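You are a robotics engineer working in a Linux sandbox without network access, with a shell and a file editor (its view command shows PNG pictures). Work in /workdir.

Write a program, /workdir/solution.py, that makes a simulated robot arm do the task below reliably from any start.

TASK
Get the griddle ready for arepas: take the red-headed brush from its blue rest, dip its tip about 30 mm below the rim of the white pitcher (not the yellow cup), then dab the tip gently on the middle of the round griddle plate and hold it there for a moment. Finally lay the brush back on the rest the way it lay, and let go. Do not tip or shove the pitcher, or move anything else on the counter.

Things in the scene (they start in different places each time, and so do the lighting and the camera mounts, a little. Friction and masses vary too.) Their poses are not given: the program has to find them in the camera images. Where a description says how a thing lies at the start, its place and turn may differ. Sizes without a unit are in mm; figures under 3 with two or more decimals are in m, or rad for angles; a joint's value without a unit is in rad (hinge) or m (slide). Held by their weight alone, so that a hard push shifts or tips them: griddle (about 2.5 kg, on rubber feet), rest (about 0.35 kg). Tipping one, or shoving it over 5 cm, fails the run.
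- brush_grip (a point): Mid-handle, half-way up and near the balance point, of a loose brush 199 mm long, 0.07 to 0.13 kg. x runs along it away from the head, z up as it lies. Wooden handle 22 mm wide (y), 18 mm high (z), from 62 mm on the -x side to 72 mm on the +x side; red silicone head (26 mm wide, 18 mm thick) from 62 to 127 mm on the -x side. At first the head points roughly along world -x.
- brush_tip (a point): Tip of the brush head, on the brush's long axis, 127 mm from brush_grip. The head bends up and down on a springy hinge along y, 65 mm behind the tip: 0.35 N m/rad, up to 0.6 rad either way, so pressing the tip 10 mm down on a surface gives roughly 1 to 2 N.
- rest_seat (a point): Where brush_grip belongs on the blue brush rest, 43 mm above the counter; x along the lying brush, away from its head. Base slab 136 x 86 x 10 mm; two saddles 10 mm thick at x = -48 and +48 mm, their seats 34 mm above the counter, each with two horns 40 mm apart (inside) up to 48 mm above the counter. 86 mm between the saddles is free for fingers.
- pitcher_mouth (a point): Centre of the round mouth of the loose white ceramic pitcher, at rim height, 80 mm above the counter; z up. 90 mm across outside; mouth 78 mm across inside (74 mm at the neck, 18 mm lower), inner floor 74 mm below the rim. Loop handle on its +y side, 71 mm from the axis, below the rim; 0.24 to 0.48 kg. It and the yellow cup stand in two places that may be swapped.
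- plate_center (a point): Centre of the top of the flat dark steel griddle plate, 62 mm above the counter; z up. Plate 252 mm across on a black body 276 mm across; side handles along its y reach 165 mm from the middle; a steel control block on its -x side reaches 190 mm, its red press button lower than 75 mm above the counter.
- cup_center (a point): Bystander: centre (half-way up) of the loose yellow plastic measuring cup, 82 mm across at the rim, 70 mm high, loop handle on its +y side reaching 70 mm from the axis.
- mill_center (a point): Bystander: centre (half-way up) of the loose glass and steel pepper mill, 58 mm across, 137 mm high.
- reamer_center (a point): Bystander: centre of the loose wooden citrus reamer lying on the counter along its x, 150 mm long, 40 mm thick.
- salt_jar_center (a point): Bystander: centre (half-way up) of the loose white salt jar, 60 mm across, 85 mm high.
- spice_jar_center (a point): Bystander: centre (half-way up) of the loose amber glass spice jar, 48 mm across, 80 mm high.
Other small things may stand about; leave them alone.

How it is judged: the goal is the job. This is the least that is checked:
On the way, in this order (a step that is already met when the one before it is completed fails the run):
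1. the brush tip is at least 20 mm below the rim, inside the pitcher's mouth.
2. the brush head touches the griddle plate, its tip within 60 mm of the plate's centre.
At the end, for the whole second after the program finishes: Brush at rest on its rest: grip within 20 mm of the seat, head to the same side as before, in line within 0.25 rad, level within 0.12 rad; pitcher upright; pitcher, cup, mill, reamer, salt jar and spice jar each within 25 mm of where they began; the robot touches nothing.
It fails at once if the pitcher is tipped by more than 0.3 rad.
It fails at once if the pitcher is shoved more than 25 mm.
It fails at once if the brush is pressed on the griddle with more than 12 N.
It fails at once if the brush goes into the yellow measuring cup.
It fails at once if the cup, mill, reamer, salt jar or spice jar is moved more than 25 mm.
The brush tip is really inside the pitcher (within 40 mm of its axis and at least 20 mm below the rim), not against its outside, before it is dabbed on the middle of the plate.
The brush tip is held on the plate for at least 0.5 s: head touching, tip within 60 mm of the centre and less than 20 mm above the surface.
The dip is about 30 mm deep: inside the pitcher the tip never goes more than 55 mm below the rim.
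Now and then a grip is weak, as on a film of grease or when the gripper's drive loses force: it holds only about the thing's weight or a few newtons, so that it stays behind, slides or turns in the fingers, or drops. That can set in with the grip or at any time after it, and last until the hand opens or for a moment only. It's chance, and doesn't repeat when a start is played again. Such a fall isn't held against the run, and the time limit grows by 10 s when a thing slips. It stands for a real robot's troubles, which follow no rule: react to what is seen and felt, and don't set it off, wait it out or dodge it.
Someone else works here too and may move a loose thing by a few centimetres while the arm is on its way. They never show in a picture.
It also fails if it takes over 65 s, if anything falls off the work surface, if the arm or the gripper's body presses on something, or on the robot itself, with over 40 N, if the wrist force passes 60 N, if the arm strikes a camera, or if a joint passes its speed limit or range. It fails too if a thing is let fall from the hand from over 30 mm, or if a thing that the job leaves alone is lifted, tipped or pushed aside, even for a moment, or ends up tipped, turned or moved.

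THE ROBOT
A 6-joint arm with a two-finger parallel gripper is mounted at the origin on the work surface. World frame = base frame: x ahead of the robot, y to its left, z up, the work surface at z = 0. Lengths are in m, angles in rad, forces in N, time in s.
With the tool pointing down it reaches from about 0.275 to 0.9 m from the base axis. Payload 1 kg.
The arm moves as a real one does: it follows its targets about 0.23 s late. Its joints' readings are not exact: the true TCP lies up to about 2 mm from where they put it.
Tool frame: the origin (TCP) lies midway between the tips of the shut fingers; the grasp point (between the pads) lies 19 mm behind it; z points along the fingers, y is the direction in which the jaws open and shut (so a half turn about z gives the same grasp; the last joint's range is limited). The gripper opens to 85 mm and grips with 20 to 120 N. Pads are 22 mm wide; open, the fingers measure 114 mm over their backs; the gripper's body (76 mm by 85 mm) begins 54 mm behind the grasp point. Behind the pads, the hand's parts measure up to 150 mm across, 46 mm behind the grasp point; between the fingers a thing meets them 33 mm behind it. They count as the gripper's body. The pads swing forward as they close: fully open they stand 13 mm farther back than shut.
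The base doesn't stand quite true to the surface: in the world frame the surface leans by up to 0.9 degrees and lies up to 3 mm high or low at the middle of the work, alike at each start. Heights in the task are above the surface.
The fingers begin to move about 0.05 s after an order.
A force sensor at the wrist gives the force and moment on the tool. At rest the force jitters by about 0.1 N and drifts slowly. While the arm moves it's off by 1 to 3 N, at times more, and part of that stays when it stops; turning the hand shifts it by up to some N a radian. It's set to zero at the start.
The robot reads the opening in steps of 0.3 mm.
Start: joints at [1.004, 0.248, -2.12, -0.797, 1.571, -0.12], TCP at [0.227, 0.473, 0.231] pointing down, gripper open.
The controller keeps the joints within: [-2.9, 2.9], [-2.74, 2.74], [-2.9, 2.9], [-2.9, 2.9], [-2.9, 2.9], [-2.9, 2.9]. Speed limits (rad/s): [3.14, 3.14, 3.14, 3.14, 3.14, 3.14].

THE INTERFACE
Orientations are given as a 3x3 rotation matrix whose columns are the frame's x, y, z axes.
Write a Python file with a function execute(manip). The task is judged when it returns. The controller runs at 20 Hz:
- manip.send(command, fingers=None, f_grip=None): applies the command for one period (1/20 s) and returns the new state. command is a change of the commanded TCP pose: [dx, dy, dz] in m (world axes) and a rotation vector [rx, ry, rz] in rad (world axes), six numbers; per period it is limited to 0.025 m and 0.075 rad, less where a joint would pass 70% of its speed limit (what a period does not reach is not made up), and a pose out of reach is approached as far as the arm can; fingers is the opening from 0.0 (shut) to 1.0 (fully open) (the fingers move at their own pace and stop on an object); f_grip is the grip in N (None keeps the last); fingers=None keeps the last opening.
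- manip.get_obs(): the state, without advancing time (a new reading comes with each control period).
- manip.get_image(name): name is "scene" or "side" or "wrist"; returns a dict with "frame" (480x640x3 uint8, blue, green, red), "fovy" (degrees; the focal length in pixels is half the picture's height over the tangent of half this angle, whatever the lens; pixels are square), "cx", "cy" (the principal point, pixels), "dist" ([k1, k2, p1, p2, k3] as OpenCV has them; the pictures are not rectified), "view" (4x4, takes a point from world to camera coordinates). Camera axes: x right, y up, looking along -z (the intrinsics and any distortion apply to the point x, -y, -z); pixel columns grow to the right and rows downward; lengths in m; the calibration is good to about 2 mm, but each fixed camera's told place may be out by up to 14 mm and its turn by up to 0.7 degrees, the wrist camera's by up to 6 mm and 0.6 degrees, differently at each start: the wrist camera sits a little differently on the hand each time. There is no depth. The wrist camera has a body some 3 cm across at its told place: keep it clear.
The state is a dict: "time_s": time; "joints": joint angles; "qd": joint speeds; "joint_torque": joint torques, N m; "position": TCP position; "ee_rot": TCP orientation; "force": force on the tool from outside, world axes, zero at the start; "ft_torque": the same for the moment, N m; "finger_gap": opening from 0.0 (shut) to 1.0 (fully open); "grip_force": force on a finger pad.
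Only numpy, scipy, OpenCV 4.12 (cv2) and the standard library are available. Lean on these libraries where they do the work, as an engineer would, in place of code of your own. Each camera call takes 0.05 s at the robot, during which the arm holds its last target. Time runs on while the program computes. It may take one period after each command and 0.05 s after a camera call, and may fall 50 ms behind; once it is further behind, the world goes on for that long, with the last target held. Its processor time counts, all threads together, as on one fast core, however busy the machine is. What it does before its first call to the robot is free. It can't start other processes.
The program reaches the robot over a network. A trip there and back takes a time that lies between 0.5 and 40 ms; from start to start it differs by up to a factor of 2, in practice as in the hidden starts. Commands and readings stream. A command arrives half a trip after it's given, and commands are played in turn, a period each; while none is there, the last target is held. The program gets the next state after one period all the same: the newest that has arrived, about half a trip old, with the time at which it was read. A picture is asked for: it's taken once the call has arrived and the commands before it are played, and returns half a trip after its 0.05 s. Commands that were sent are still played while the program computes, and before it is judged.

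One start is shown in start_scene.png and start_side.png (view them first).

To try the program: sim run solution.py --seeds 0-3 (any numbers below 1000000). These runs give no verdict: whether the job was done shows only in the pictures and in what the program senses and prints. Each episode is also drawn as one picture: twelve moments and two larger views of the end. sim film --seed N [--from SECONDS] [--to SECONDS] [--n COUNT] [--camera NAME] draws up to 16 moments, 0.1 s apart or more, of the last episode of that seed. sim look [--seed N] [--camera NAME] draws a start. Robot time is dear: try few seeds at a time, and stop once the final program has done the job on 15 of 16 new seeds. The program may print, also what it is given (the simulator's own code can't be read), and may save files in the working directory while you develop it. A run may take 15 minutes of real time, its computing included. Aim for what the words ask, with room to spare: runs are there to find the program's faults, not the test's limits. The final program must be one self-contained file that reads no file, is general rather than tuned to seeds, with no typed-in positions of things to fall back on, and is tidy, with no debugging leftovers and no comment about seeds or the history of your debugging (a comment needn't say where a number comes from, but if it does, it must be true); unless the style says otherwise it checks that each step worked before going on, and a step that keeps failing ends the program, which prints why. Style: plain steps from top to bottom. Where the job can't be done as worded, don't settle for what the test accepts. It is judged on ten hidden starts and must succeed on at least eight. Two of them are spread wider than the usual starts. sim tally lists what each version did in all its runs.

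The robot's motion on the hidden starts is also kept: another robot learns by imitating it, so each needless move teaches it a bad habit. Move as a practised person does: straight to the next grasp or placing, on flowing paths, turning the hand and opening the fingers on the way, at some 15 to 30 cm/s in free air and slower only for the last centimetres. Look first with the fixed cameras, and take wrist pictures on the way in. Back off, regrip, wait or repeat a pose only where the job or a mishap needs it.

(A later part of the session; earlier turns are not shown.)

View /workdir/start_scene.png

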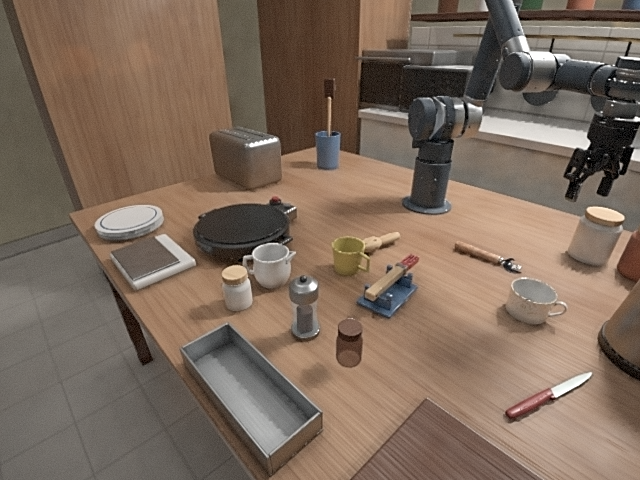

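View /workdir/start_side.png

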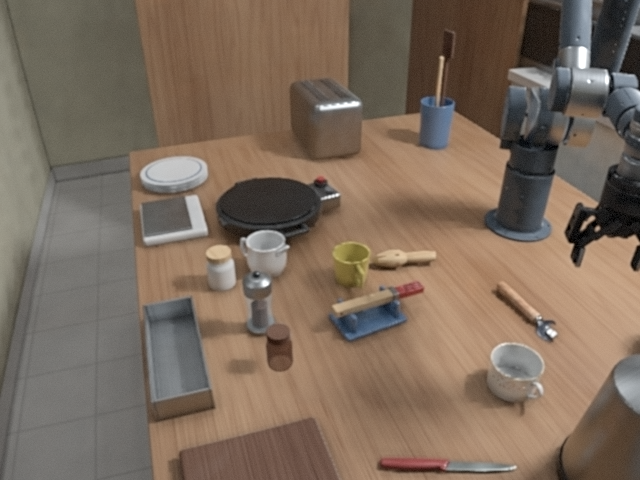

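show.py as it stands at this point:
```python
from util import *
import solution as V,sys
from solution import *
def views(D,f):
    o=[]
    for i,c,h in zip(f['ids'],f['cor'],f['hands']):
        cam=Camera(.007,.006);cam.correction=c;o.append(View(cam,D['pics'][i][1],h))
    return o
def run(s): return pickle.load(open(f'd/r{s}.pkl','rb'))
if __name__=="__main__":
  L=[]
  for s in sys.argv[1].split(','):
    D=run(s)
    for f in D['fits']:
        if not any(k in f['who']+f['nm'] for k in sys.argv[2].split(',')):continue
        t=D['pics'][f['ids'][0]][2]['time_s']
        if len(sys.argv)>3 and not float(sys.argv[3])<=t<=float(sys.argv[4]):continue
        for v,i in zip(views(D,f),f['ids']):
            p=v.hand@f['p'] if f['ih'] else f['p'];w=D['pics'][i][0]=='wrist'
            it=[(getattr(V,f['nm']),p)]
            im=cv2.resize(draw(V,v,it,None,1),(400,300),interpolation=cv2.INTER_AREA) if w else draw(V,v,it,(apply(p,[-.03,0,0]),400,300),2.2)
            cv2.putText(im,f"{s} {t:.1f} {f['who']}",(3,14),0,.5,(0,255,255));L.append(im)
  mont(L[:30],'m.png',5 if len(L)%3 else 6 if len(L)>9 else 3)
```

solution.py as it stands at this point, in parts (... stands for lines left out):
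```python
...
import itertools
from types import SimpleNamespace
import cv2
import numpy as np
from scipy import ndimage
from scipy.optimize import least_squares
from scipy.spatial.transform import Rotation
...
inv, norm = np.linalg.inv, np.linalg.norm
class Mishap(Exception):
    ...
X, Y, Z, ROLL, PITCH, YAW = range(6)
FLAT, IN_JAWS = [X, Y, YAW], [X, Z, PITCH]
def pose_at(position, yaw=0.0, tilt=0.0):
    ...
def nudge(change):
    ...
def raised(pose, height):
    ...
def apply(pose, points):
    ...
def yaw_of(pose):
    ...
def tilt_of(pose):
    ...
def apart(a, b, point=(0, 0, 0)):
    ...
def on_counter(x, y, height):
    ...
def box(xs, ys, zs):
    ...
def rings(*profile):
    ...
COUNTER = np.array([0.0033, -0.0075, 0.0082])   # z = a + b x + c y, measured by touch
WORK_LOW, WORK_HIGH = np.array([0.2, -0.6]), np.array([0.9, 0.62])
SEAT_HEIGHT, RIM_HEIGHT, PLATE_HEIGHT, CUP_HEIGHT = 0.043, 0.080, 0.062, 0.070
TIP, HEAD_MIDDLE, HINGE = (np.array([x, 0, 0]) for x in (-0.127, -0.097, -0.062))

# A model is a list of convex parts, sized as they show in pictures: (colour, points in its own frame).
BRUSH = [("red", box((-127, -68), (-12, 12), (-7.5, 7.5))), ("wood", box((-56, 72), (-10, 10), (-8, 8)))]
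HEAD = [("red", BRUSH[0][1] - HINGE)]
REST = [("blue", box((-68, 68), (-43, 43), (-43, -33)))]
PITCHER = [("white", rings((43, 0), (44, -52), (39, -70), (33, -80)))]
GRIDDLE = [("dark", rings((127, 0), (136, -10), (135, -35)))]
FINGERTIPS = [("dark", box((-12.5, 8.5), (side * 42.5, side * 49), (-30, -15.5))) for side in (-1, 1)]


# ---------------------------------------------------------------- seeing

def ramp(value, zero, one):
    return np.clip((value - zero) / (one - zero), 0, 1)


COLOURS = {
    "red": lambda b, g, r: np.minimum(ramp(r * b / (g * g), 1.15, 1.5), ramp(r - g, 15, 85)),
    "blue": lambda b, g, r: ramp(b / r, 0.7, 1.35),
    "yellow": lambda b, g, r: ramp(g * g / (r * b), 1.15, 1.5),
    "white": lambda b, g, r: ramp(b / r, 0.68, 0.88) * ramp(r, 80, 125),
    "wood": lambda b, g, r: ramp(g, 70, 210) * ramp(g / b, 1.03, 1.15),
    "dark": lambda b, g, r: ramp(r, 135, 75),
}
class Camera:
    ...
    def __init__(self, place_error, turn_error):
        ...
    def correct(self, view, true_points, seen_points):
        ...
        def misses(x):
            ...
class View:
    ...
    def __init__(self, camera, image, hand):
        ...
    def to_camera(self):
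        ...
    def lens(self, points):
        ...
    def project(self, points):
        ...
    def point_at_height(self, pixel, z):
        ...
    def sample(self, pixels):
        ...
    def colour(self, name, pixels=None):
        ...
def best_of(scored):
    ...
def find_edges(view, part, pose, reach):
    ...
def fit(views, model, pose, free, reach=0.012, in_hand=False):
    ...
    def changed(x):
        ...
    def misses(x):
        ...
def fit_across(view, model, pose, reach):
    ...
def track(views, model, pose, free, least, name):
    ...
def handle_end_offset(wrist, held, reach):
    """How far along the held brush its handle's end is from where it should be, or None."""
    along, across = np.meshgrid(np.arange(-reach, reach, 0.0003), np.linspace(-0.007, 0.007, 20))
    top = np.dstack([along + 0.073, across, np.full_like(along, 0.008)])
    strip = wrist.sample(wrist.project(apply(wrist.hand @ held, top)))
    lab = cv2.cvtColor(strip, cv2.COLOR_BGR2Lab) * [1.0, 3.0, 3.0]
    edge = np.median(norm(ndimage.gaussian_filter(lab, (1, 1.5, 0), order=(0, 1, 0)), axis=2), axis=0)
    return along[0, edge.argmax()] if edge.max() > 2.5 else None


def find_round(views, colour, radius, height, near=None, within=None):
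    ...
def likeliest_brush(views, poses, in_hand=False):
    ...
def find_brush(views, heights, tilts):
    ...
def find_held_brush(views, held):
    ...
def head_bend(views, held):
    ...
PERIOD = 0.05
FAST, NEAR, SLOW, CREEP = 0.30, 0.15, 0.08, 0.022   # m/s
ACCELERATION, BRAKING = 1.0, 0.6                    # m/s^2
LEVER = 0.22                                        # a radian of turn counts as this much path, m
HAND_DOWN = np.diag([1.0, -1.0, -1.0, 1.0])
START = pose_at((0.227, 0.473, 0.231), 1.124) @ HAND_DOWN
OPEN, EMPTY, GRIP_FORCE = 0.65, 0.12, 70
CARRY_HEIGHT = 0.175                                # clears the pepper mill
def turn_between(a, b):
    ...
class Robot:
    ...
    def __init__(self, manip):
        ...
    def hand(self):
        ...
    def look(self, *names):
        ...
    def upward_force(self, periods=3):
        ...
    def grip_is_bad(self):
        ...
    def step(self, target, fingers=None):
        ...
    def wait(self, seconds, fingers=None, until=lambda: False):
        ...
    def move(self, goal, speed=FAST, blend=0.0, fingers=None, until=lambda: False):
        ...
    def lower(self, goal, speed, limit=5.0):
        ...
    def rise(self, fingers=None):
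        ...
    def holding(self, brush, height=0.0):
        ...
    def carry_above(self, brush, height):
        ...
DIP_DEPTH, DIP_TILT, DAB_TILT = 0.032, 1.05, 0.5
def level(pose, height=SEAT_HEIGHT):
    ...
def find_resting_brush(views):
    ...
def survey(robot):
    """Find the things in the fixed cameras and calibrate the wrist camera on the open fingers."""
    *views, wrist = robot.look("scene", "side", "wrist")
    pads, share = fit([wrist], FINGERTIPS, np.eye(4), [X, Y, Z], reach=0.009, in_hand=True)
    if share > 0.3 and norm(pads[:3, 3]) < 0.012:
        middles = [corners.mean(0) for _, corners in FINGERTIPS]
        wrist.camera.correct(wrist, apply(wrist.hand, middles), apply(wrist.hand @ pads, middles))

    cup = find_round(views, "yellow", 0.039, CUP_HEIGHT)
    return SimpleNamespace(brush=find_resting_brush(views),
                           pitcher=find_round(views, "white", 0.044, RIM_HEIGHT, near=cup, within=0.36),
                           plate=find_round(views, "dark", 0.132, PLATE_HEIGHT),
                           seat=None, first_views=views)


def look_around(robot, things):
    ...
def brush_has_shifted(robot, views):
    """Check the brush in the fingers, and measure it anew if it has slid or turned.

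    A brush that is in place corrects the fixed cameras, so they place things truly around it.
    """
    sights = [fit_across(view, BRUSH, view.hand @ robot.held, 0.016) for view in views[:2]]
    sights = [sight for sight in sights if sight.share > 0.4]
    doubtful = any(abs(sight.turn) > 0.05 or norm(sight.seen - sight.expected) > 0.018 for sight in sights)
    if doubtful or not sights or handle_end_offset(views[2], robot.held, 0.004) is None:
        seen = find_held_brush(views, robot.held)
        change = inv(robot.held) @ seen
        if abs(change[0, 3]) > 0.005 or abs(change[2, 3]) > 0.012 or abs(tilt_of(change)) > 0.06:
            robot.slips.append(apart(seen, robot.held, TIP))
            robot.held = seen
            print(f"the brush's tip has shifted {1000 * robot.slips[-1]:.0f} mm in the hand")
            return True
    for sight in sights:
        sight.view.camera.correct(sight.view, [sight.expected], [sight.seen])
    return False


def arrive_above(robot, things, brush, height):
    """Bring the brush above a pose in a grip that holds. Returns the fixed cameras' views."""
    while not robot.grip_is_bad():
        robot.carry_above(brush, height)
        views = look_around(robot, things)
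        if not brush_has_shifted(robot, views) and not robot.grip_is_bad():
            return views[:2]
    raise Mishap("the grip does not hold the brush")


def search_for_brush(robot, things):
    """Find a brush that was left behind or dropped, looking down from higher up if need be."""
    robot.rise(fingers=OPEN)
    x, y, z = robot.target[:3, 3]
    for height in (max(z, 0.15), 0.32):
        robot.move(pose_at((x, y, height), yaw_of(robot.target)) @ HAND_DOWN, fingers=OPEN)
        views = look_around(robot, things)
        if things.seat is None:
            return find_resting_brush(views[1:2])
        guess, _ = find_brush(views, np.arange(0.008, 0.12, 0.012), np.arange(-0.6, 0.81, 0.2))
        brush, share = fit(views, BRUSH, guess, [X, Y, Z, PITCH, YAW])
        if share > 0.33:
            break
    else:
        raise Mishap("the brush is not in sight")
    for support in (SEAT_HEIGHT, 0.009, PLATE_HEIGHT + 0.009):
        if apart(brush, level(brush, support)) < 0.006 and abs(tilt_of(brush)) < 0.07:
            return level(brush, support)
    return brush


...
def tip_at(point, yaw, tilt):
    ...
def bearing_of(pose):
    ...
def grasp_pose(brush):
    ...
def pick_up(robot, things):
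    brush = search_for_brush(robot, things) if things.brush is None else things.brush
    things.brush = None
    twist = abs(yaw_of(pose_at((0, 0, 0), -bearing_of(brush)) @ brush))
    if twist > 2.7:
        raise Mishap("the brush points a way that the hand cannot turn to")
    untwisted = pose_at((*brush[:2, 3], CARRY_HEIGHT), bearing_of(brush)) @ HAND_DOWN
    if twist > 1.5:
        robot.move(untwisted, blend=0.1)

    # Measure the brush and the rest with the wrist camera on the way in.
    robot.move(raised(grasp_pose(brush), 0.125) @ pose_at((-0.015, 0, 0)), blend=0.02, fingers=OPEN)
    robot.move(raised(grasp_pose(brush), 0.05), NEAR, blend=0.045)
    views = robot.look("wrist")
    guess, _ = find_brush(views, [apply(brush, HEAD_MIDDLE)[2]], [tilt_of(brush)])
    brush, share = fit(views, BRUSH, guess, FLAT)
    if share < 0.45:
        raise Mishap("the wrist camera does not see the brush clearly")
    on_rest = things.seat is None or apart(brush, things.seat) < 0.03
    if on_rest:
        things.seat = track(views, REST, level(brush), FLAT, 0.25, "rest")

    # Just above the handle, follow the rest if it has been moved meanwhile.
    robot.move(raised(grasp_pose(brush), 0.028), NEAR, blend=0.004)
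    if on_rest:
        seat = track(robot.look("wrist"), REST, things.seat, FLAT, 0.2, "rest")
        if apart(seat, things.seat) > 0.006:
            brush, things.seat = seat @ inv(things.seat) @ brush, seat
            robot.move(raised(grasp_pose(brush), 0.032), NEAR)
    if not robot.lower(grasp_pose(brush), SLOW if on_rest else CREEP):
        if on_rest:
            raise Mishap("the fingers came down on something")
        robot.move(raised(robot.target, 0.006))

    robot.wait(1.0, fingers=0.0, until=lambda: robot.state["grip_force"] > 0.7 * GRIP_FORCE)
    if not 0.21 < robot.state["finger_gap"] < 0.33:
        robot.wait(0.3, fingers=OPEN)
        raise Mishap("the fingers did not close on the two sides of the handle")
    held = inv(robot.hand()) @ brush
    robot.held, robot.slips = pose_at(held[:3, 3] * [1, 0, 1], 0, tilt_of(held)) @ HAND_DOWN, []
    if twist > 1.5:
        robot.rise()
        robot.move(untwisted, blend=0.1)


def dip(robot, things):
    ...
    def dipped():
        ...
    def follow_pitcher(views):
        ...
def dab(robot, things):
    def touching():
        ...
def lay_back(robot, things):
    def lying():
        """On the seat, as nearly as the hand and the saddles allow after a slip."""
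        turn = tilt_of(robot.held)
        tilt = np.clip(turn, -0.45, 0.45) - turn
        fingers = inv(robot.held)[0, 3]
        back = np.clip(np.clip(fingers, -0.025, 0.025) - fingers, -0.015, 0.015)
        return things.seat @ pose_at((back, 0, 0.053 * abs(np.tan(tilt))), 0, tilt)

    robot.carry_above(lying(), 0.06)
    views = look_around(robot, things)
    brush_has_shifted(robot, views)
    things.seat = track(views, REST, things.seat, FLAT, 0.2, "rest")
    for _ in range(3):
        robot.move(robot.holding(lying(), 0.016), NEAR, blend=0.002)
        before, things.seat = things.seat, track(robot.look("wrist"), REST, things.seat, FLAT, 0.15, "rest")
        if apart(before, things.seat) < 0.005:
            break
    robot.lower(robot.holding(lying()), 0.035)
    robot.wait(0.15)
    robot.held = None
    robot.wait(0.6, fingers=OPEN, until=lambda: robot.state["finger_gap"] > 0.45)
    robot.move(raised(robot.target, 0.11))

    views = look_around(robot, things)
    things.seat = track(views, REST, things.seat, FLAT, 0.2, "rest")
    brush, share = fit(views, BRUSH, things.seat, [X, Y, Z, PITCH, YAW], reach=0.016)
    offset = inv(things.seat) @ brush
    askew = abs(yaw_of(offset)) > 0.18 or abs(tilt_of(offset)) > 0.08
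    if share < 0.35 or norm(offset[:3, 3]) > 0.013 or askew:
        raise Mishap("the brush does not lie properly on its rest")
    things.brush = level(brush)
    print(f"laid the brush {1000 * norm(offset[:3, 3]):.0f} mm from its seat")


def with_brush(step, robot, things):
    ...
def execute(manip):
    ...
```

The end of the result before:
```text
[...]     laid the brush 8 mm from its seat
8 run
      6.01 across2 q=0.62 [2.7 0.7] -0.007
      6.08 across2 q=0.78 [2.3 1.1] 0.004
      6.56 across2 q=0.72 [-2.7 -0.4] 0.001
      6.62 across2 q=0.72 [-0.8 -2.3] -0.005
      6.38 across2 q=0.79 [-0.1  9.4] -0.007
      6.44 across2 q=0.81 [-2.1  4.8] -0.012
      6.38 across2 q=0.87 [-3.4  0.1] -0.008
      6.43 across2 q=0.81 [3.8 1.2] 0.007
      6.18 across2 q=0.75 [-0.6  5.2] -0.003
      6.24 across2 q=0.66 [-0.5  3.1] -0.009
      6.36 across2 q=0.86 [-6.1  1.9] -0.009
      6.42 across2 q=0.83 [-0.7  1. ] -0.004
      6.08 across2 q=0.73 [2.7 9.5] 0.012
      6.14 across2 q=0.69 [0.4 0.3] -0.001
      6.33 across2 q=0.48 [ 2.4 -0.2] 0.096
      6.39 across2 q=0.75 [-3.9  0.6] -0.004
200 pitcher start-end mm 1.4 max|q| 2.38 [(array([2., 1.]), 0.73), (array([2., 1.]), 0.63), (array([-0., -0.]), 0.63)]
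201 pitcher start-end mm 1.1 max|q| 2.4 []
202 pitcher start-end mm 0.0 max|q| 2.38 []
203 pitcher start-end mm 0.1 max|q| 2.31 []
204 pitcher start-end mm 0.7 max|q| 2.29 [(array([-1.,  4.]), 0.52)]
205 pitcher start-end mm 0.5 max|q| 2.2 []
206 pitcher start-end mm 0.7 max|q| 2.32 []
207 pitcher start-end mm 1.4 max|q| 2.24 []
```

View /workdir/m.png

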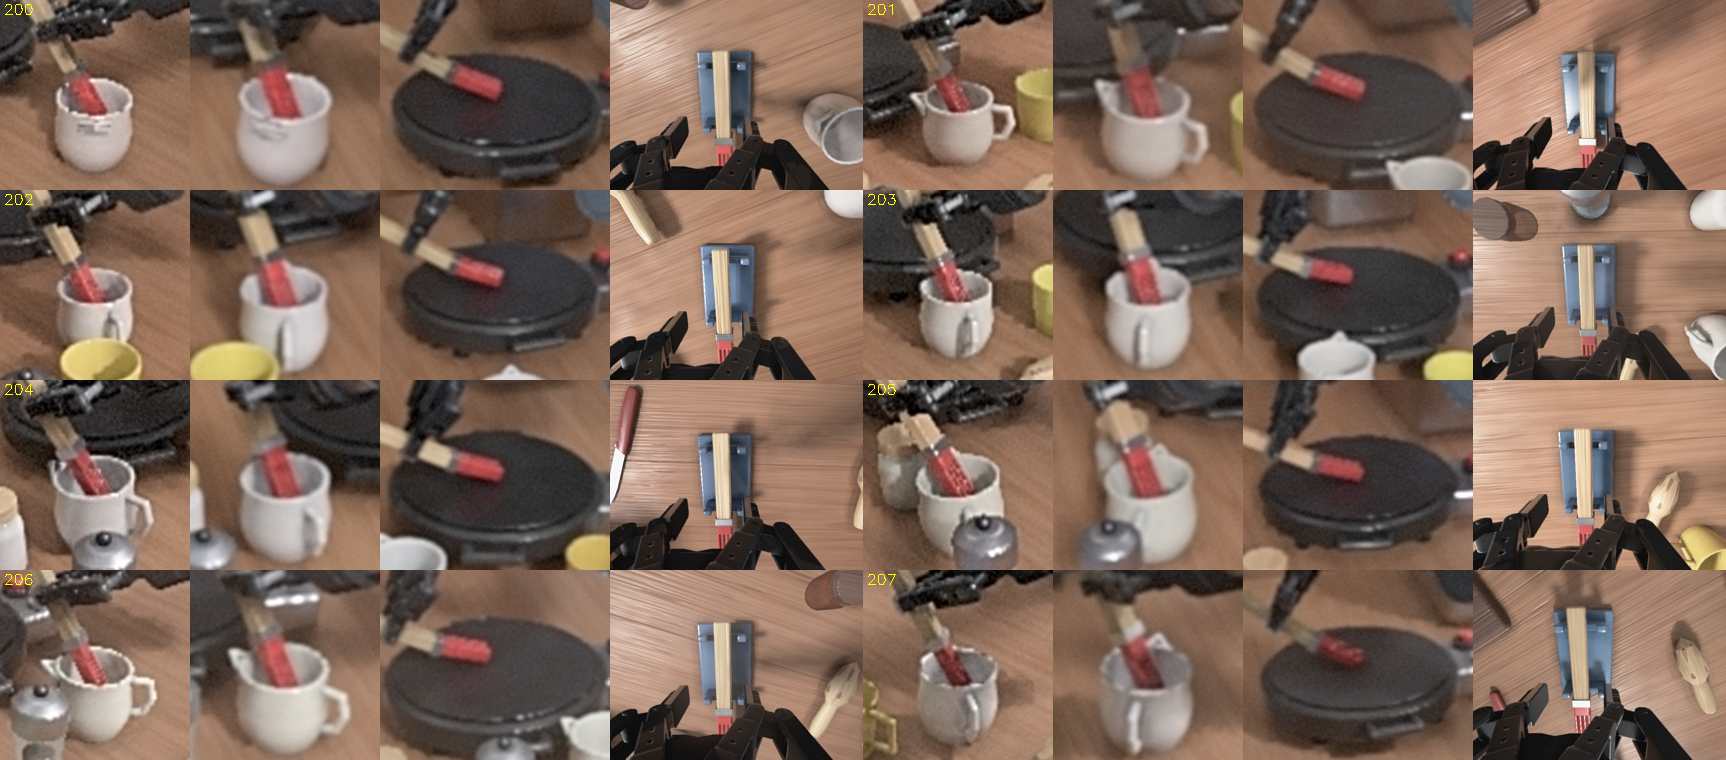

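```bash
cd /workdir; for s in 202 207; do awk "/^seed $s:/{p=1} p&&/KEY/{exit} p" all1.txt | grep -v -e GRIDDLE -e head_bend -e PITCHER; done; python3 show.py 202,207 REST,BRUSH 14 30
```

View /workdir/m.png

```text
seed 202: ran (20.09 s, 1.04 s of it while the program computed)
  peaks (forces smoothed over 0.04 s; joint_speed as a share of its limit): {'wrist_N': 5.89, 'joint_speed': 0.33}
  printed:
      0.18 survey FINGERTIPS n1 q=0.46 at [-2.9  2.7 -6.3] y0.00 t0.00 d [-2.9  2.7 -6.3]
      2.27 pick_up BRUSH n1 q=0.81 at [456.5 217.1  44.8] y-0.37 t0.00 d [ 3.7 -3.6  0. ]
      2.27 track REST n1 q=0.50 [452.  214.3] y-0.38 d [-4.5 -2.8]
      2.85 track REST n1 q=0.45 [447.7 216.2] y-0.31 d [-4.3  1.9]
      6.38 across1 q=0.60 [-0.5  0.2] -0.036
      6.44 across1 q=0.72 [6.2 6.3] -0.019
      6.38 across2 q=0.79 [-0.1  9.4] -0.007
      6.44 across2 q=0.81 [-2.1  4.8] -0.012
      8.15 across2 q=0.72 [-1.8  1.8] 0.0
      8.22 across2 q=0.74 [-0.9  1.8] -0.005
    dipped 31 mm deep, 9 mm from the pitcher's axis
      11.00 across2 q=0.82 [-0.4 -6.7] 0.013
      11.07 across2 q=0.78 [ 1.9 -1. ] 0.012
      11.00 <genexpr> BRUSH n3 q=0.47 at [ -0.3   0.  -21.6] y0.00 t-0.01 d [-0.1  0.  -5.3]
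      11.00 <genexpr> BRUSH n3 q=0.46 at [ -0.3  -0.  -21.5] y-0.00 t-0.01 d [-0.3 -0.  -4.9]
    dabbed 1 mm from the plate's centre, with the head bent by 0.19 rad
      16.21 across2 q=0.47 [4.7 1.6] 0.004
      16.27 across2 q=0.70 [4.6 0.7] -0.005
      16.21 track REST n3 q=0.43 [450.2 214.9] y-0.32 d [-1.8  0.6]
      16.84 track REST n1 q=0.50 [449.3 218. ] y-0.35 d [-0.9  3.1]
      18.57 track REST n3 q=0.45 [448.  210.5] y-0.34 d [-1.3 -7.5]
      18.57 lay_back BRUSH n3 q=0.62 at [447.3 221.4  47.6] y-0.33 t0.02 d [-1.1  9.8  0.8]
    laid the brush 11 mm from its seat
seed 207: ran (20.43 s, 0.68 s of it while the program computed)
  peaks (forces smoothed over 0.04 s; joint_speed as a share of its limit): {'wrist_N': 13.67, 'joint_speed': 0.36}; upsets: ['griddle was moved 16 mm at 10.0 s']
  printed:
      0.19 survey FINGERTIPS n1 q=0.62 at [ 5.9 -3.3  1.4] y0.00 t0.00 d [ 5.9 -3.3  1.4]
      2.52 pick_up BRUSH n1 q=0.82 at [597.7 353.9  44.7] y-0.52 t0.00 d [ 2.5 -2.2  0. ]
      2.52 track REST n1 q=0.85 [597.3 357.5] y-0.51 d [-0.4  3.5]
      3.04 track REST n1 q=0.73 [596.9 357.5] y-0.49 d [-0.4  0. ]
      6.33 across1 q=0.62 [  4.2 -10.3] 0.0
      6.39 across1 q=0.65 [-5.9  8.1] -0.015
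      6.33 across2 q=0.48 [ 2.4 -0.2] 0.096
      6.39 across2 q=0.75 [-3.9  0.6] -0.004
      6.33 <genexpr> BRUSH n3 q=0.33 at [  0.3   0.  -17. ] y0.00 t-0.01 d [-0.2  0.  -0.9]
      6.33 <genexpr> BRUSH n3 q=0.30 at [  0.3  -0.  -17. ] y0.00 t-0.01 d [ -0.3  -0.  -12.7]
      7.94 across2 q=0.38 [3.5 4.4] -0.004
      8.01 across2 q=0.51 [1.7 1. ] -0.018
    dipped 30 mm deep, 9 mm from the pitcher's axis
      10.96 across2 q=0.58 [ 2.5 -1.2] 0.006
      11.03 across2 q=0.56 [-4.6 -2. ] -0.002
    dabbed 1 mm from the plate's centre, with the head bent by 0.15 rad
      16.66 across2 q=0.51 [-1.7  1.7] 0.079
      16.73 across2 q=0.60 [-2.2  0.2] 0.056
      16.66 <genexpr> BRUSH n3 q=0.39 at [  2.    0.  -22.3] y0.00 t-0.09 d [2. 0. 4.]
      16.66 <genexpr> BRUSH n3 q=0.39 at [  2.1  -0.  -22.3] y-0.00 t-0.09 d [2.6 0.  4.8]
    the brush's tip has shifted 4 mm in the hand
      16.66 track REST n3 q=0.61 [597.6 357.8] y-0.51 d [0.3 0.3]
      17.27 track REST n1 q=0.67 [597.3 358.3] y-0.51 d [-0.3  0.5]
      18.91 track REST n3 q=0.57 [596.8 356.9] y-0.49 d [-0.4 -1.4]
      18.91 lay_back BRUSH n3 q=0.59 at [602.5 359.1  49.5] y-0.52 t0.06 d [ 7.5  5.  -3.2]
    laid the brush 8 mm from its seat
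```

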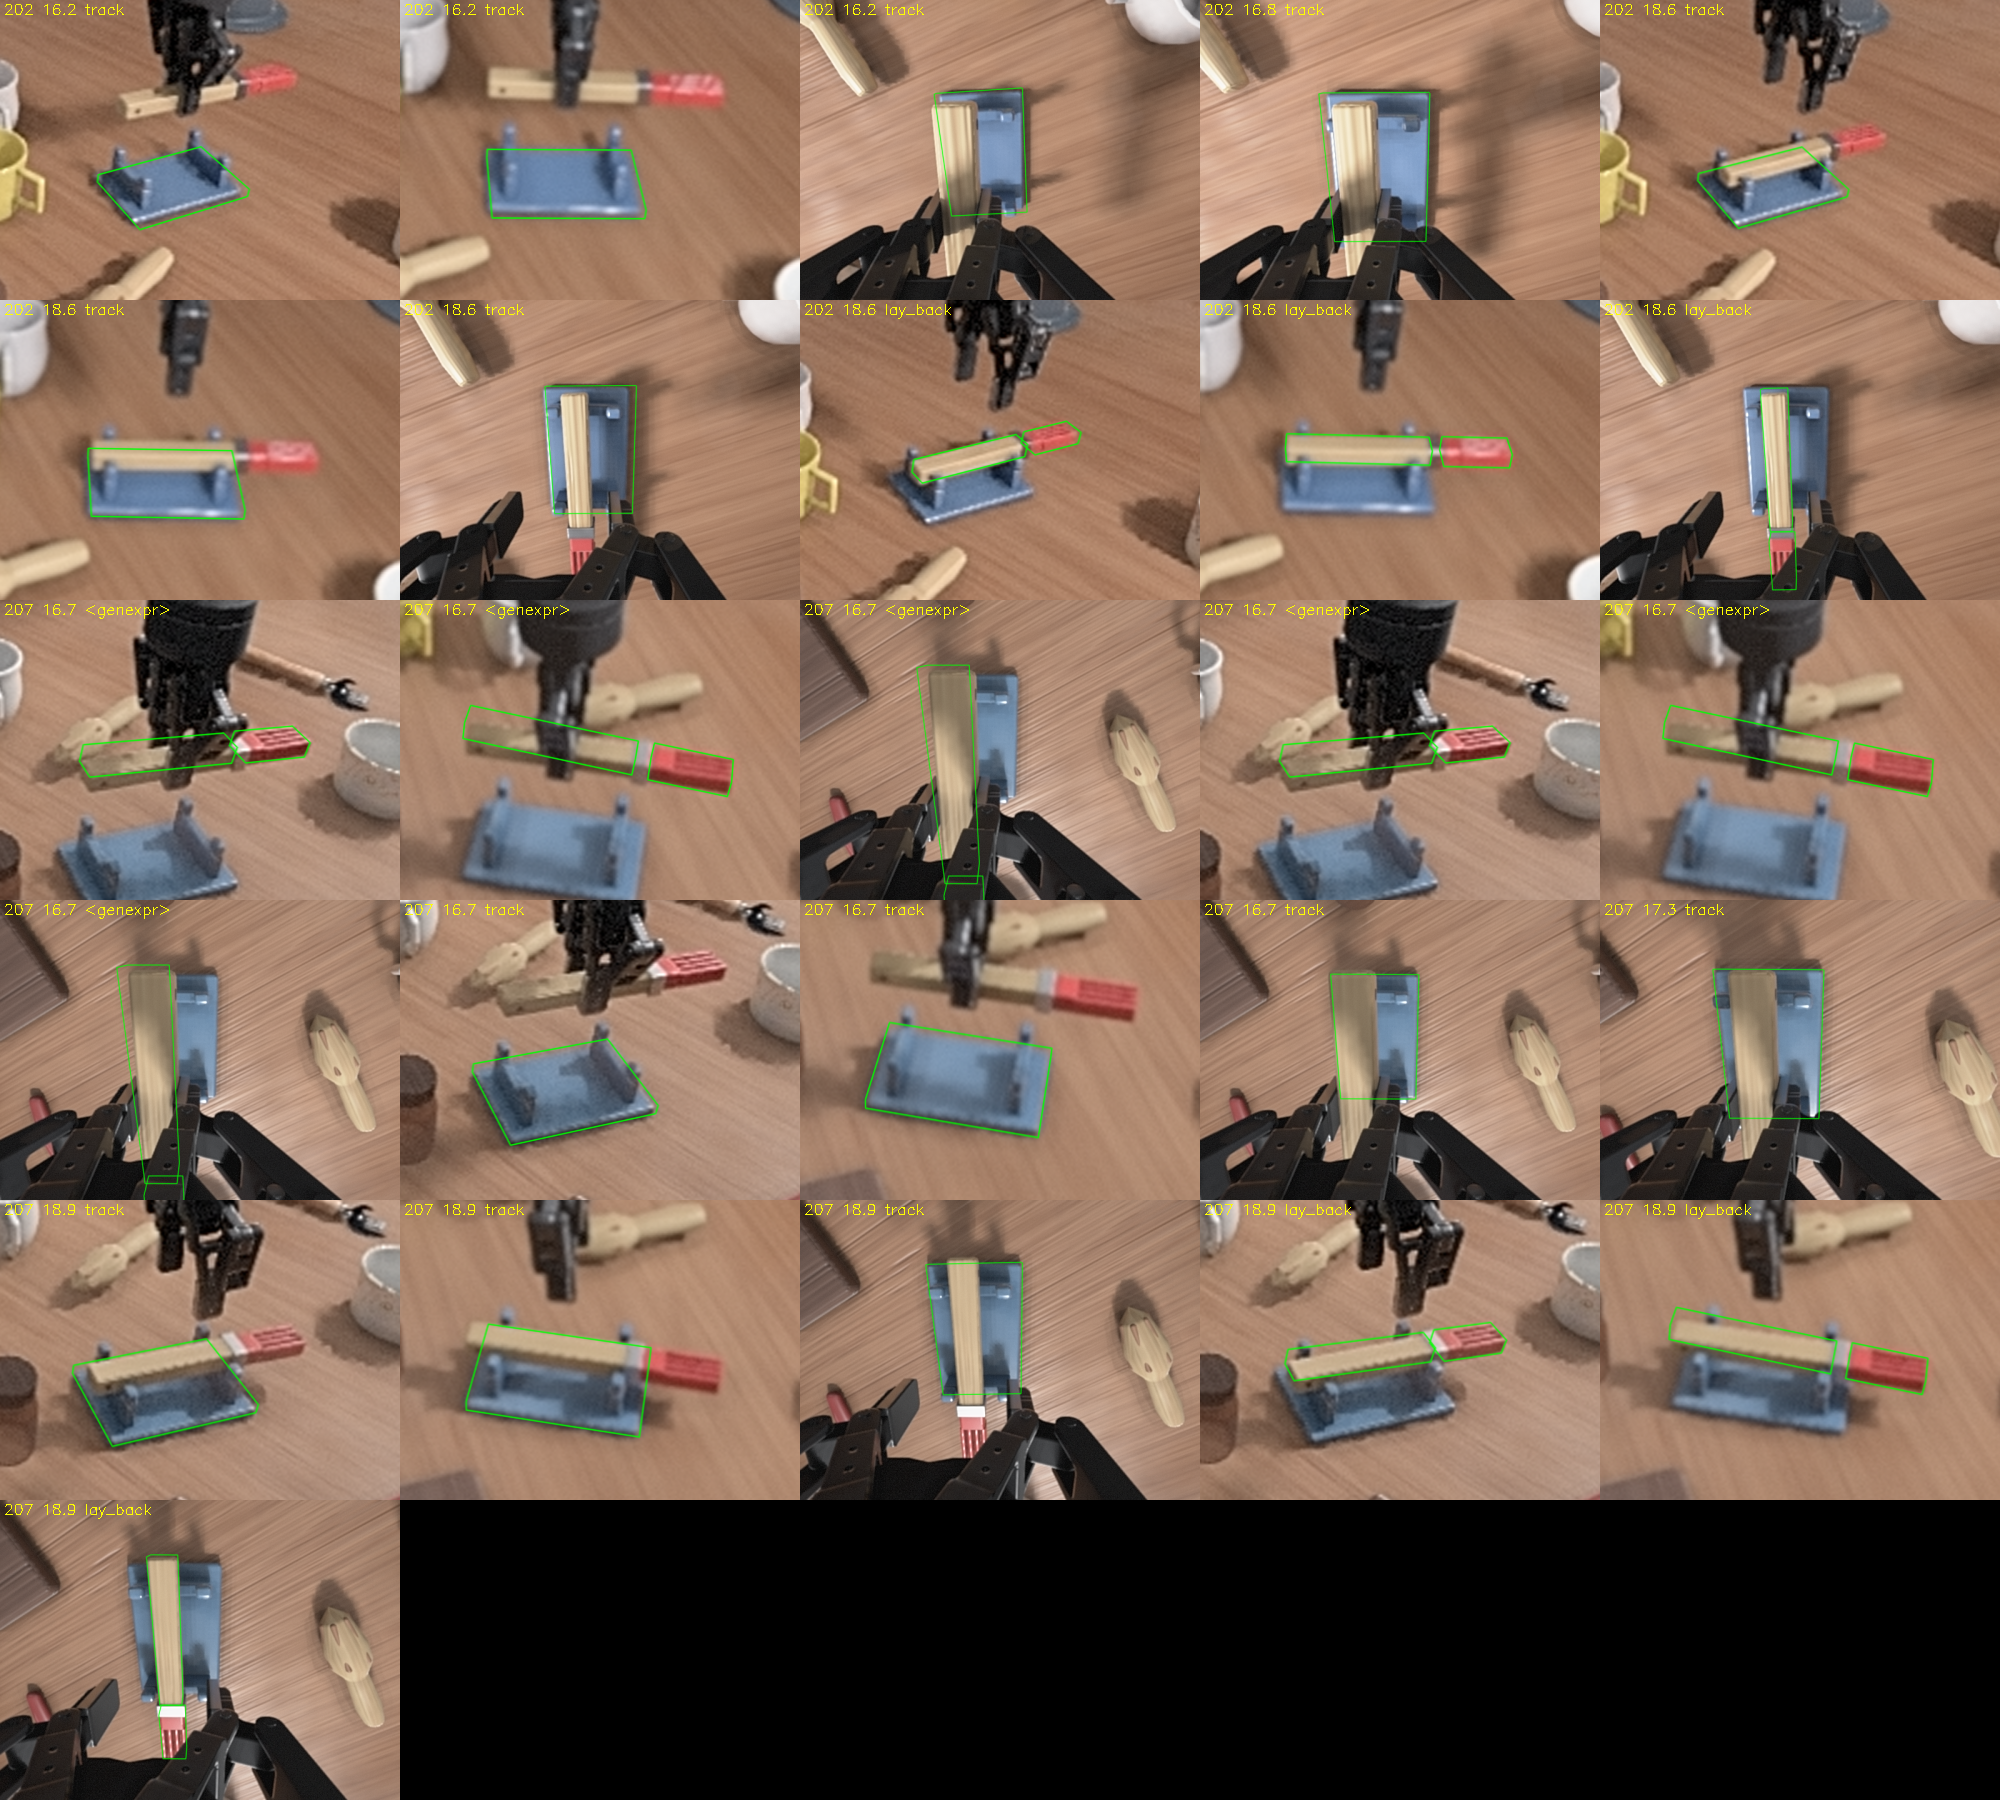

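```bash
cd /workdir; cat > t9.py <<'E'
from show import *
S=(3,4,5,12,15,100,101,102,103,104,105,200,201,202,203,204,205,206,207);C=[];L=[];E=[];W=[]
for s in S:
    D=run(s);F=D['fits'];b=F[1];t=D['pics'][b['ids'][0]][2]['time_s']
    o=next(l[0] for l in D['log'] if l[0]['time_s']>t and l[0]['grip_force']>49);T=pose_at(o['position']);T[:3,:3]=o['ee_rot']
    h=inv(T)@b['p'];held=pose_at(h[:3,3]*[1,0,1],0,tilt_of(h))@HAND_DOWN
    cam=Camera(1,1);cam.correction=b['cor'][0];w0=D['pics'][2][1]['view']@F[0]['hands'][0]
    for f in F:
        i=f['ids'][0]
        if f['who']=='track' and len(f['ids'])>1 and i>4 and D['pics'][i-1][0]=='wrist' and D['pics'][i][2]['finger_gap']<.3:
            im=D['pics'][i-1][1];C.append((s,views(D,f)[:2]+[View(cam,im,inv(im['view'])@w0)],held))
    E.append((views(D,F[-1]),F[-1]['p0']));W.append((views(D,b),b['p0']))
    if s in(202,207,200,203):
        v=views(D,F[0])[0];L+=[draw(V,v,[(FINGERTIPS,v.hand@F[0]['p'])],(apply(v.hand,[.004,sd*.044,-.02]),400,400),4) for sd in(-1,1)]
    print(s,round(F[0]['q'],2),(F[0]['p'][:3,3]*1000).round(1),round(1000*(fit(views(D,b),REST,F[2]['p'],[X,Y,Z,YAW])[0]-F[2]['p'])[2,3],1),[None if (e:=handle_end_offset(c[1][2],held,.004)) is None else round(float(e)*1000,1) for c in C if c[0]==s])
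mont(L,'m.png',4)
wm=lambda b,g:ramp(g/b,1.03,1.15)
for nm,fn in dict(old=COLOURS['wood'],hue=lambda b,g,r:ramp(g/r,.73,.86)*wm(b,g),
  mix=lambda b,g,r:(ramp(g,70,210)+ramp(g/r,.73,.86))/2*wm(b,g),
  mix2=lambda b,g,r:(ramp(g,70,210)+ramp(g*g/(r*b),.9,1.06))/2*wm(b,g),
  mix3=lambda b,g,r:(ramp(g,70,210)+ramp(g*g/(r*b),.9,1.06))/2*ramp(g-b,4,18),
  mix4=lambda b,g,r:(ramp(g,70,210)+ramp(g/r,.73,.86))/2*ramp(g-b,4,18),
  hue4=lambda b,g,r:ramp(g/r,.73,.86)*ramp(g-b,4,22)).items():
    COLOURS['wood']=fn
    A=np.array([(a.turn,a.share) for s,vs,h in C for a in (fit_across(v,BRUSH,v.hand@h,.016) for v in vs[:2])])
    B=np.array([(tilt_of(inv(h)@(r:=fit(vs,BRUSH,h,IN_JAWS,in_hand=True))[0]),r[1]) for s,vs,h in C])
    G=np.array([(tilt_of((r:=fit(vs,BRUSH,p,[X,Y,Z,PITCH,YAW],.016))[0]),r[1]) for vs,p in E])
    print(nm,*[np.array([abs(x[:,0]).mean(),abs(x[:,0]).max(),x[:,1].mean(),x[:,1].min()]).round(3) for x in(A,B,G)],min(fit(v,BRUSH,p,FLAT)[1] for v,p in W))
E
OMP_NUM_THREADS=1 python3 t9.py
```

View /workdir/m.png

```text
3 0.62 [-1.7  1.2 -3.9] -5.3 [1.1, 1.1, 0.5, 0.5]
4 0.6 [-4.   1.   2.3] -9.7 [2.0, 1.7, 1.7, 1.7]
5 0.68 [4.  2.3 0.5] -7.4 [-0.1, -0.1, -0.1, -0.1]
12 0.64 [ 0.2  0.5 -5.4] -5.7 [-1.3, -1.6, -1.6, 0.2]
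15 0.68 [ 0.6 -4.7 -5.3] -7.1 [-2.2, -2.2, -2.2, -2.5]
100 0.65 [-7.1 -0.5  1. ] -4.0 [-1.0, -1.0, -2.5, -1.0]
101 0.62 [-4.1  1.5 -3.3] -5.6 [-0.4, -0.1, 0.2, 2.9]
102 0.67 [-0.5 -0.2  5. ] -6.7 [-1.3, -1.3, -1.9, -1.9]
103 0.59 [-7.   3.7 -1.8] -7.0 [-1.6, -1.6, -1.6, -3.1]
104 0.63 [-4.8 -0.8 -2. ] -6.3 [-1.6, -1.6, -2.8, -1.6]
105 0.61 [-0.3  6.4 -2.9] -7.9 [-2.8, -2.5, -3.4, -3.1]
200 0.68 [ 2.4 -0.7  2.2] -6.7 [-1.9, -2.2, -1.9, -2.2]
201 0.68 [-1.7 -0.7  4.4] -3.6 [-0.4, -0.4, -0.1, 2.9]
202 0.46 [-2.9  2.7 -6.3] -12.1 [-2.2, -2.5, None, -2.2]
203 0.6 [-2.   1.7  5.9] -4.5 [-2.2, -1.6, -1.6, -1.9]
204 0.62 [-1.9 -1.   4.3] -3.6 [0.8, 1.1, 0.8, -0.7]
205 0.72 [ 4.5 -2.2 -0.8] -7.8 [-1.0, -1.0, -1.0, -1.3]
206 0.66 [0.9 0.1 3.9] -5.1 [-1.0, -1.0, -1.6, -1.6]
207 0.62 [ 5.9 -3.3  1.4] -5.2 [-1.3, -1.0, -3.1, -1.3]
old [0.009 0.145 0.675 0.342] [0.007 0.088 0.504 0.311] [0.017 0.062 0.736 0.586] 0.7833333333333333
hue [0.012 0.055 0.655 0.317] [0.008 0.047 0.526 0.336] [0.012 0.036 0.74  0.658] 0.7833333333333333
mix [0.009 0.079 0.678 0.375] [0.008 0.072 0.528 0.361] [0.011 0.033 0.757 0.653] 0.7916666666666666
mix2 [0.008 0.073 0.693 0.358] [0.006 0.019 0.537 0.386] [0.013 0.032 0.757 0.658] 0.7916666666666666
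mix3 [0.008 0.076 0.696 0.35 ] [0.006 0.02  0.529 0.356] [0.014 0.034 0.768 0.653] 0.7916666666666666
mix4 [0.009 0.091 0.695 0.35 ] [0.007 0.048 0.528 0.367] [0.012 0.035 0.767 0.653] 0.7916666666666666
hue4 [0.009 0.045 0.692 0.392] [0.007 0.027 0.536 0.386] [0.014 0.037 0.763 0.644] 0.7916666666666666
```

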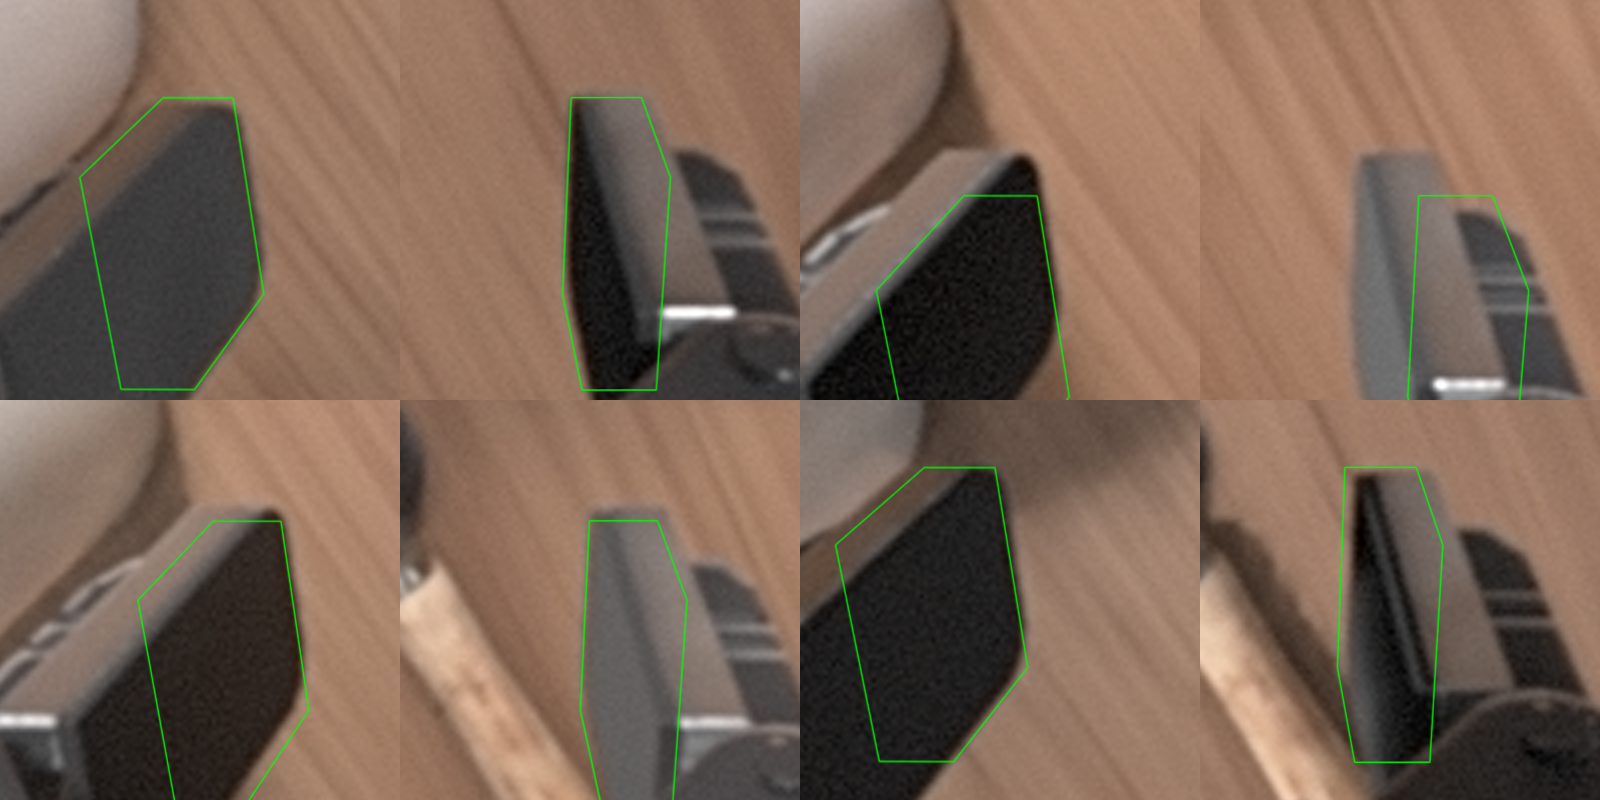

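```bash
cd /workdir; python3 - <<'E'
s=open('solution.py').read()
def rep(a,b):
    global s
    assert s.count(a)==1,(a,s.count(a));s=s.replace(a,b)
rep('''    "wood": lambda b, g, r: ramp(g, 70, 210) * ramp(g / b, 1.03, 1.15),
''','''    "wood": lambda b, g, r: ((ramp(g, 70, 210) + ramp(g * g / (r * b), 0.9, 1.06)) / 2
                             * ramp(g / b, 1.03, 1.15)),
    "grey": lambda b, g, r: (ramp(r - b, 70, 15) + ramp(r, 185, 90)) / 2,
''')
rep('FINGERTIPS = [("dark"','FINGERTIPS = [("grey"')
rep("box((-68, 68), (-43, 43), (-43, -33))","box((-66.5, 66.5), (-42, 42), (-43, -33))")
rep("along + 0.073","along + 0.072")
rep("if share > 0.3 and norm(pads[:3, 3]) < 0.012:","if share > 0.45 and norm(pads[:3, 3]) < 0.01:")
rep('''        if abs(change[0, 3]) > 0.005 or abs(change[2, 3]) > 0.012 or abs(tilt_of(change)) > 0.06:
            robot.slips.append(apart(seen, robot.held, TIP))
            robot.held = seen
            print(f"the brush's tip has shifted {1000 * robot.slips[-1]:.0f} mm in the hand")
''','''        shift = apart(seen, robot.held, TIP)
        slid = abs(change[0, 3]) > 0.005 or abs(change[2, 3]) > 0.012
        turned = abs(tilt_of(change)) > 0.06 and shift > 0.007
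        if slid or turned:
            robot.slips.append(shift)
            robot.held = seen
            print(f"the brush's tip has shifted {1000 * shift:.0f} mm in the hand")
''')
rep("def arrive_above(",'''def follow_rest(things, views):
    """Update the seat if the rest has been moved. Returns whether it has."""
    seat = track(views, REST, things.seat, FLAT, 0.15, "rest")
    moved = apart(seat, things.seat) > 0.005 or abs(yaw_of(inv(things.seat) @ seat)) > 0.1
    if moved:
        things.seat = seat
    return moved


def arrive_above(''')
rep('''    if on_rest:
        seat = track(robot.look("wrist"), REST, things.seat, FLAT, 0.2, "rest")
        if apart(seat, things.seat) > 0.006:
            brush, things.seat = seat @ inv(things.seat) @ brush, seat
            robot.move(raised(grasp_pose(brush), 0.032), NEAR)
''','''    on_seat = inv(things.seat) @ brush
    if on_rest and follow_rest(things, robot.look("wrist")):
        brush = things.seat @ on_seat
        robot.move(raised(grasp_pose(brush), 0.032), NEAR)
''')
rep('''    things.seat = track(views, REST, things.seat, FLAT, 0.2, "rest")
    for _''','''    follow_rest(things, views)
    for _''')
rep('''        before, things.seat = things.seat, track(robot.look("wrist"), REST, things.seat, FLAT, 0.15, "rest")
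        if apart(before, things.seat) < 0.005:
            break
''','''        if not follow_rest(things, robot.look("wrist")):
            break
    else:
        raise Mishap("the rest does not stay in one place")
''')
rep('''    things.seat = track(views, REST, things.seat, FLAT, 0.2, "rest")
''','''    follow_rest(things, views[2:])
''')
open('solution.py','w').write(s)
E
OMP_NUM_THREADS=1 python3 - <<'E'
from show import *
import glob,re
P=[]
for s in sorted(int(re.findall(r'\d+',f)[0]) for f in glob.glob('d/r[0-9]*.pkl')):
    D=run(s);F=D['fits'];p,q=fit(views(D,F[0]),FINGERTIPS,np.eye(4),[X,Y,Z],.009,True);P.append(p[:3,3]*1000)
    d={n:i for n,i,o in D['pics'][:3]}
    class M:
        get_obs=lambda s:D['pics'][2][2];get_image=lambda s,n:d[n]
    r=Robot(M());t=survey(r);w=[View(r.cameras['wrist'],D['pics'][3][1],None)]
    b,qb=fit(w,BRUSH,find_brush(w,[t.brush[2,3]],[0])[0],FLAT);se,qr=fit(w,REST,level(b),FLAT,.016)
    print(s,round(q,2),P[-1].round(1),'survey',round(1000*apart(t.brush,b,TIP)),'wrist',round(1000*apart(b,F[1]['p'],TIP)),round(qb,2),'rest',round(qr,2),round(1000*(fit(w,REST,se,[X,Y,Z,YAW])[0]-se)[2,3],1))
    for f in F:
        if f['who']=='search_for_brush':
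            vs=views(D,f);g,_=find_brush(vs,np.arange(0.008,0.12,0.012),np.arange(-0.6,0.81,0.2));p,q=fit(vs,BRUSH,g,[X,Y,Z,PITCH,YAW]);print('    search',round(1000*apart(p,f['p'],(.07,0,0))),round(q,2),round(f['q'],2))
print(np.mean(P,0))
E
```

```text
0 0.61 [-2.5  3.2 -1.8] survey 4 wrist 4 0.9 rest 0.87 0.8
1 0.69 [-0.9 -3.2 -0.4] survey 0 wrist 4 0.88 rest 0.82 1.9
2 0.68 [-3.9  1.9  1.8] survey 26 wrist 5 0.71 rest 0.83 2.2
3 0.57 [ 1.8  1.4 -2.6] survey 9 wrist 2 0.88 rest 0.87 2.6
4 0.64 [1.7 1.2 5.3] survey 23 wrist 5 0.9 rest 0.87 -0.1
5 0.64 [6.  2.4 2.9] survey 1 wrist 1 0.9 rest 0.87 1.5
6 0.46 [ 0.6  2.9 -4.8] survey 12 wrist 7 0.88 rest 0.82 4.1
    search 0 0.8 0.79
7 0.52 [ 1.2 -0.5 -0.8] survey 2 wrist 5 0.88 rest 0.82 2.7
    search 1 0.63 0.61
8 0.48 [-1.  -1.   0.3] survey 9 wrist 1 0.85 rest 0.78 2.2
    search 2 0.47 0.46
9 0.67 [ 1.4  3.4 -1.1] survey 16 wrist 5 0.88 rest 0.87 1.5
    search 0 0.79 0.8
10 0.66 [-3.1 -2.8  3.7] survey 12 wrist 1 0.88 rest 0.85 1.8
    search 1 0.84 0.77
11 0.68 [-4.1  2.8  3.1] survey 19 wrist 4 0.87 rest 0.87 1.4
12 0.64 [ 4.   0.6 -4.1] survey 4 wrist 5 0.89 rest 0.83 1.7
13 0.68 [ 1.3  4.  -2.1] survey 19 wrist 5 0.9 rest 0.88 2.2
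15 0.63 [ 2.8 -4.4 -3.6] survey 11 wrist 4 0.86 rest 0.85 0.8
17 0.32 [ 4.2  0.  -2.8] survey 20 wrist 1 0.9 rest 0.8 5.2
100 0.34 [ 2.4 -1.2 -9.8] survey 7 wrist 7 0.86 rest 0.85 1.7
101 0.58 [-1.9  1.7 -1.3] survey 9 wrist 4 0.88 rest 0.83 2.8
102 0.57 [2.9 0.2 6.2] survey 12 wrist 4 0.89 rest 0.87 1.4
103 0.68 [-1.3  3.7  0.6] survey 10 wrist 8 0.88 rest 0.87 1.8
104 0.62 [-2.3 -0.6 -0.2] survey 19 wrist 4 0.89 rest 0.87 2.0
105 0.59 [ 2.1  6.5 -0.8] survey 10 wrist 4 0.85 rest 0.88 0.7
200 0.6 [ 2.5 -0.4  2.4] survey 9 wrist 0 0.88 rest 0.88 0.3
201 0.71 [-0.5 -0.3  3.9] survey 13 wrist 1 0.88 rest 0.88 2.3
202 0.56 [-4.  -1.5  3.1] survey 6 wrist 7 0.89 rest 0.87 3.5
203 0.63 [-0.9  2.   6.3] survey 12 wrist 2 0.87 rest 0.88 2.2
204 0.48 [-0.3 -0.5  3.2] survey 5 wrist 1 0.89 rest 0.85 2.2
205 0.73 [ 5.  -2.1 -0.6] survey 24 wrist 1 0.88 rest 0.77 -1.2
206 0.58 [3.3 0.7 2.8] survey 16 wrist 2 0.86 rest 0.87 0.5
207 0.54 [ 6.7 -2.6  0.6] survey 11 wrist 1 0.86 rest 0.85 0.3
[0.7873 0.5831 0.3071]
```

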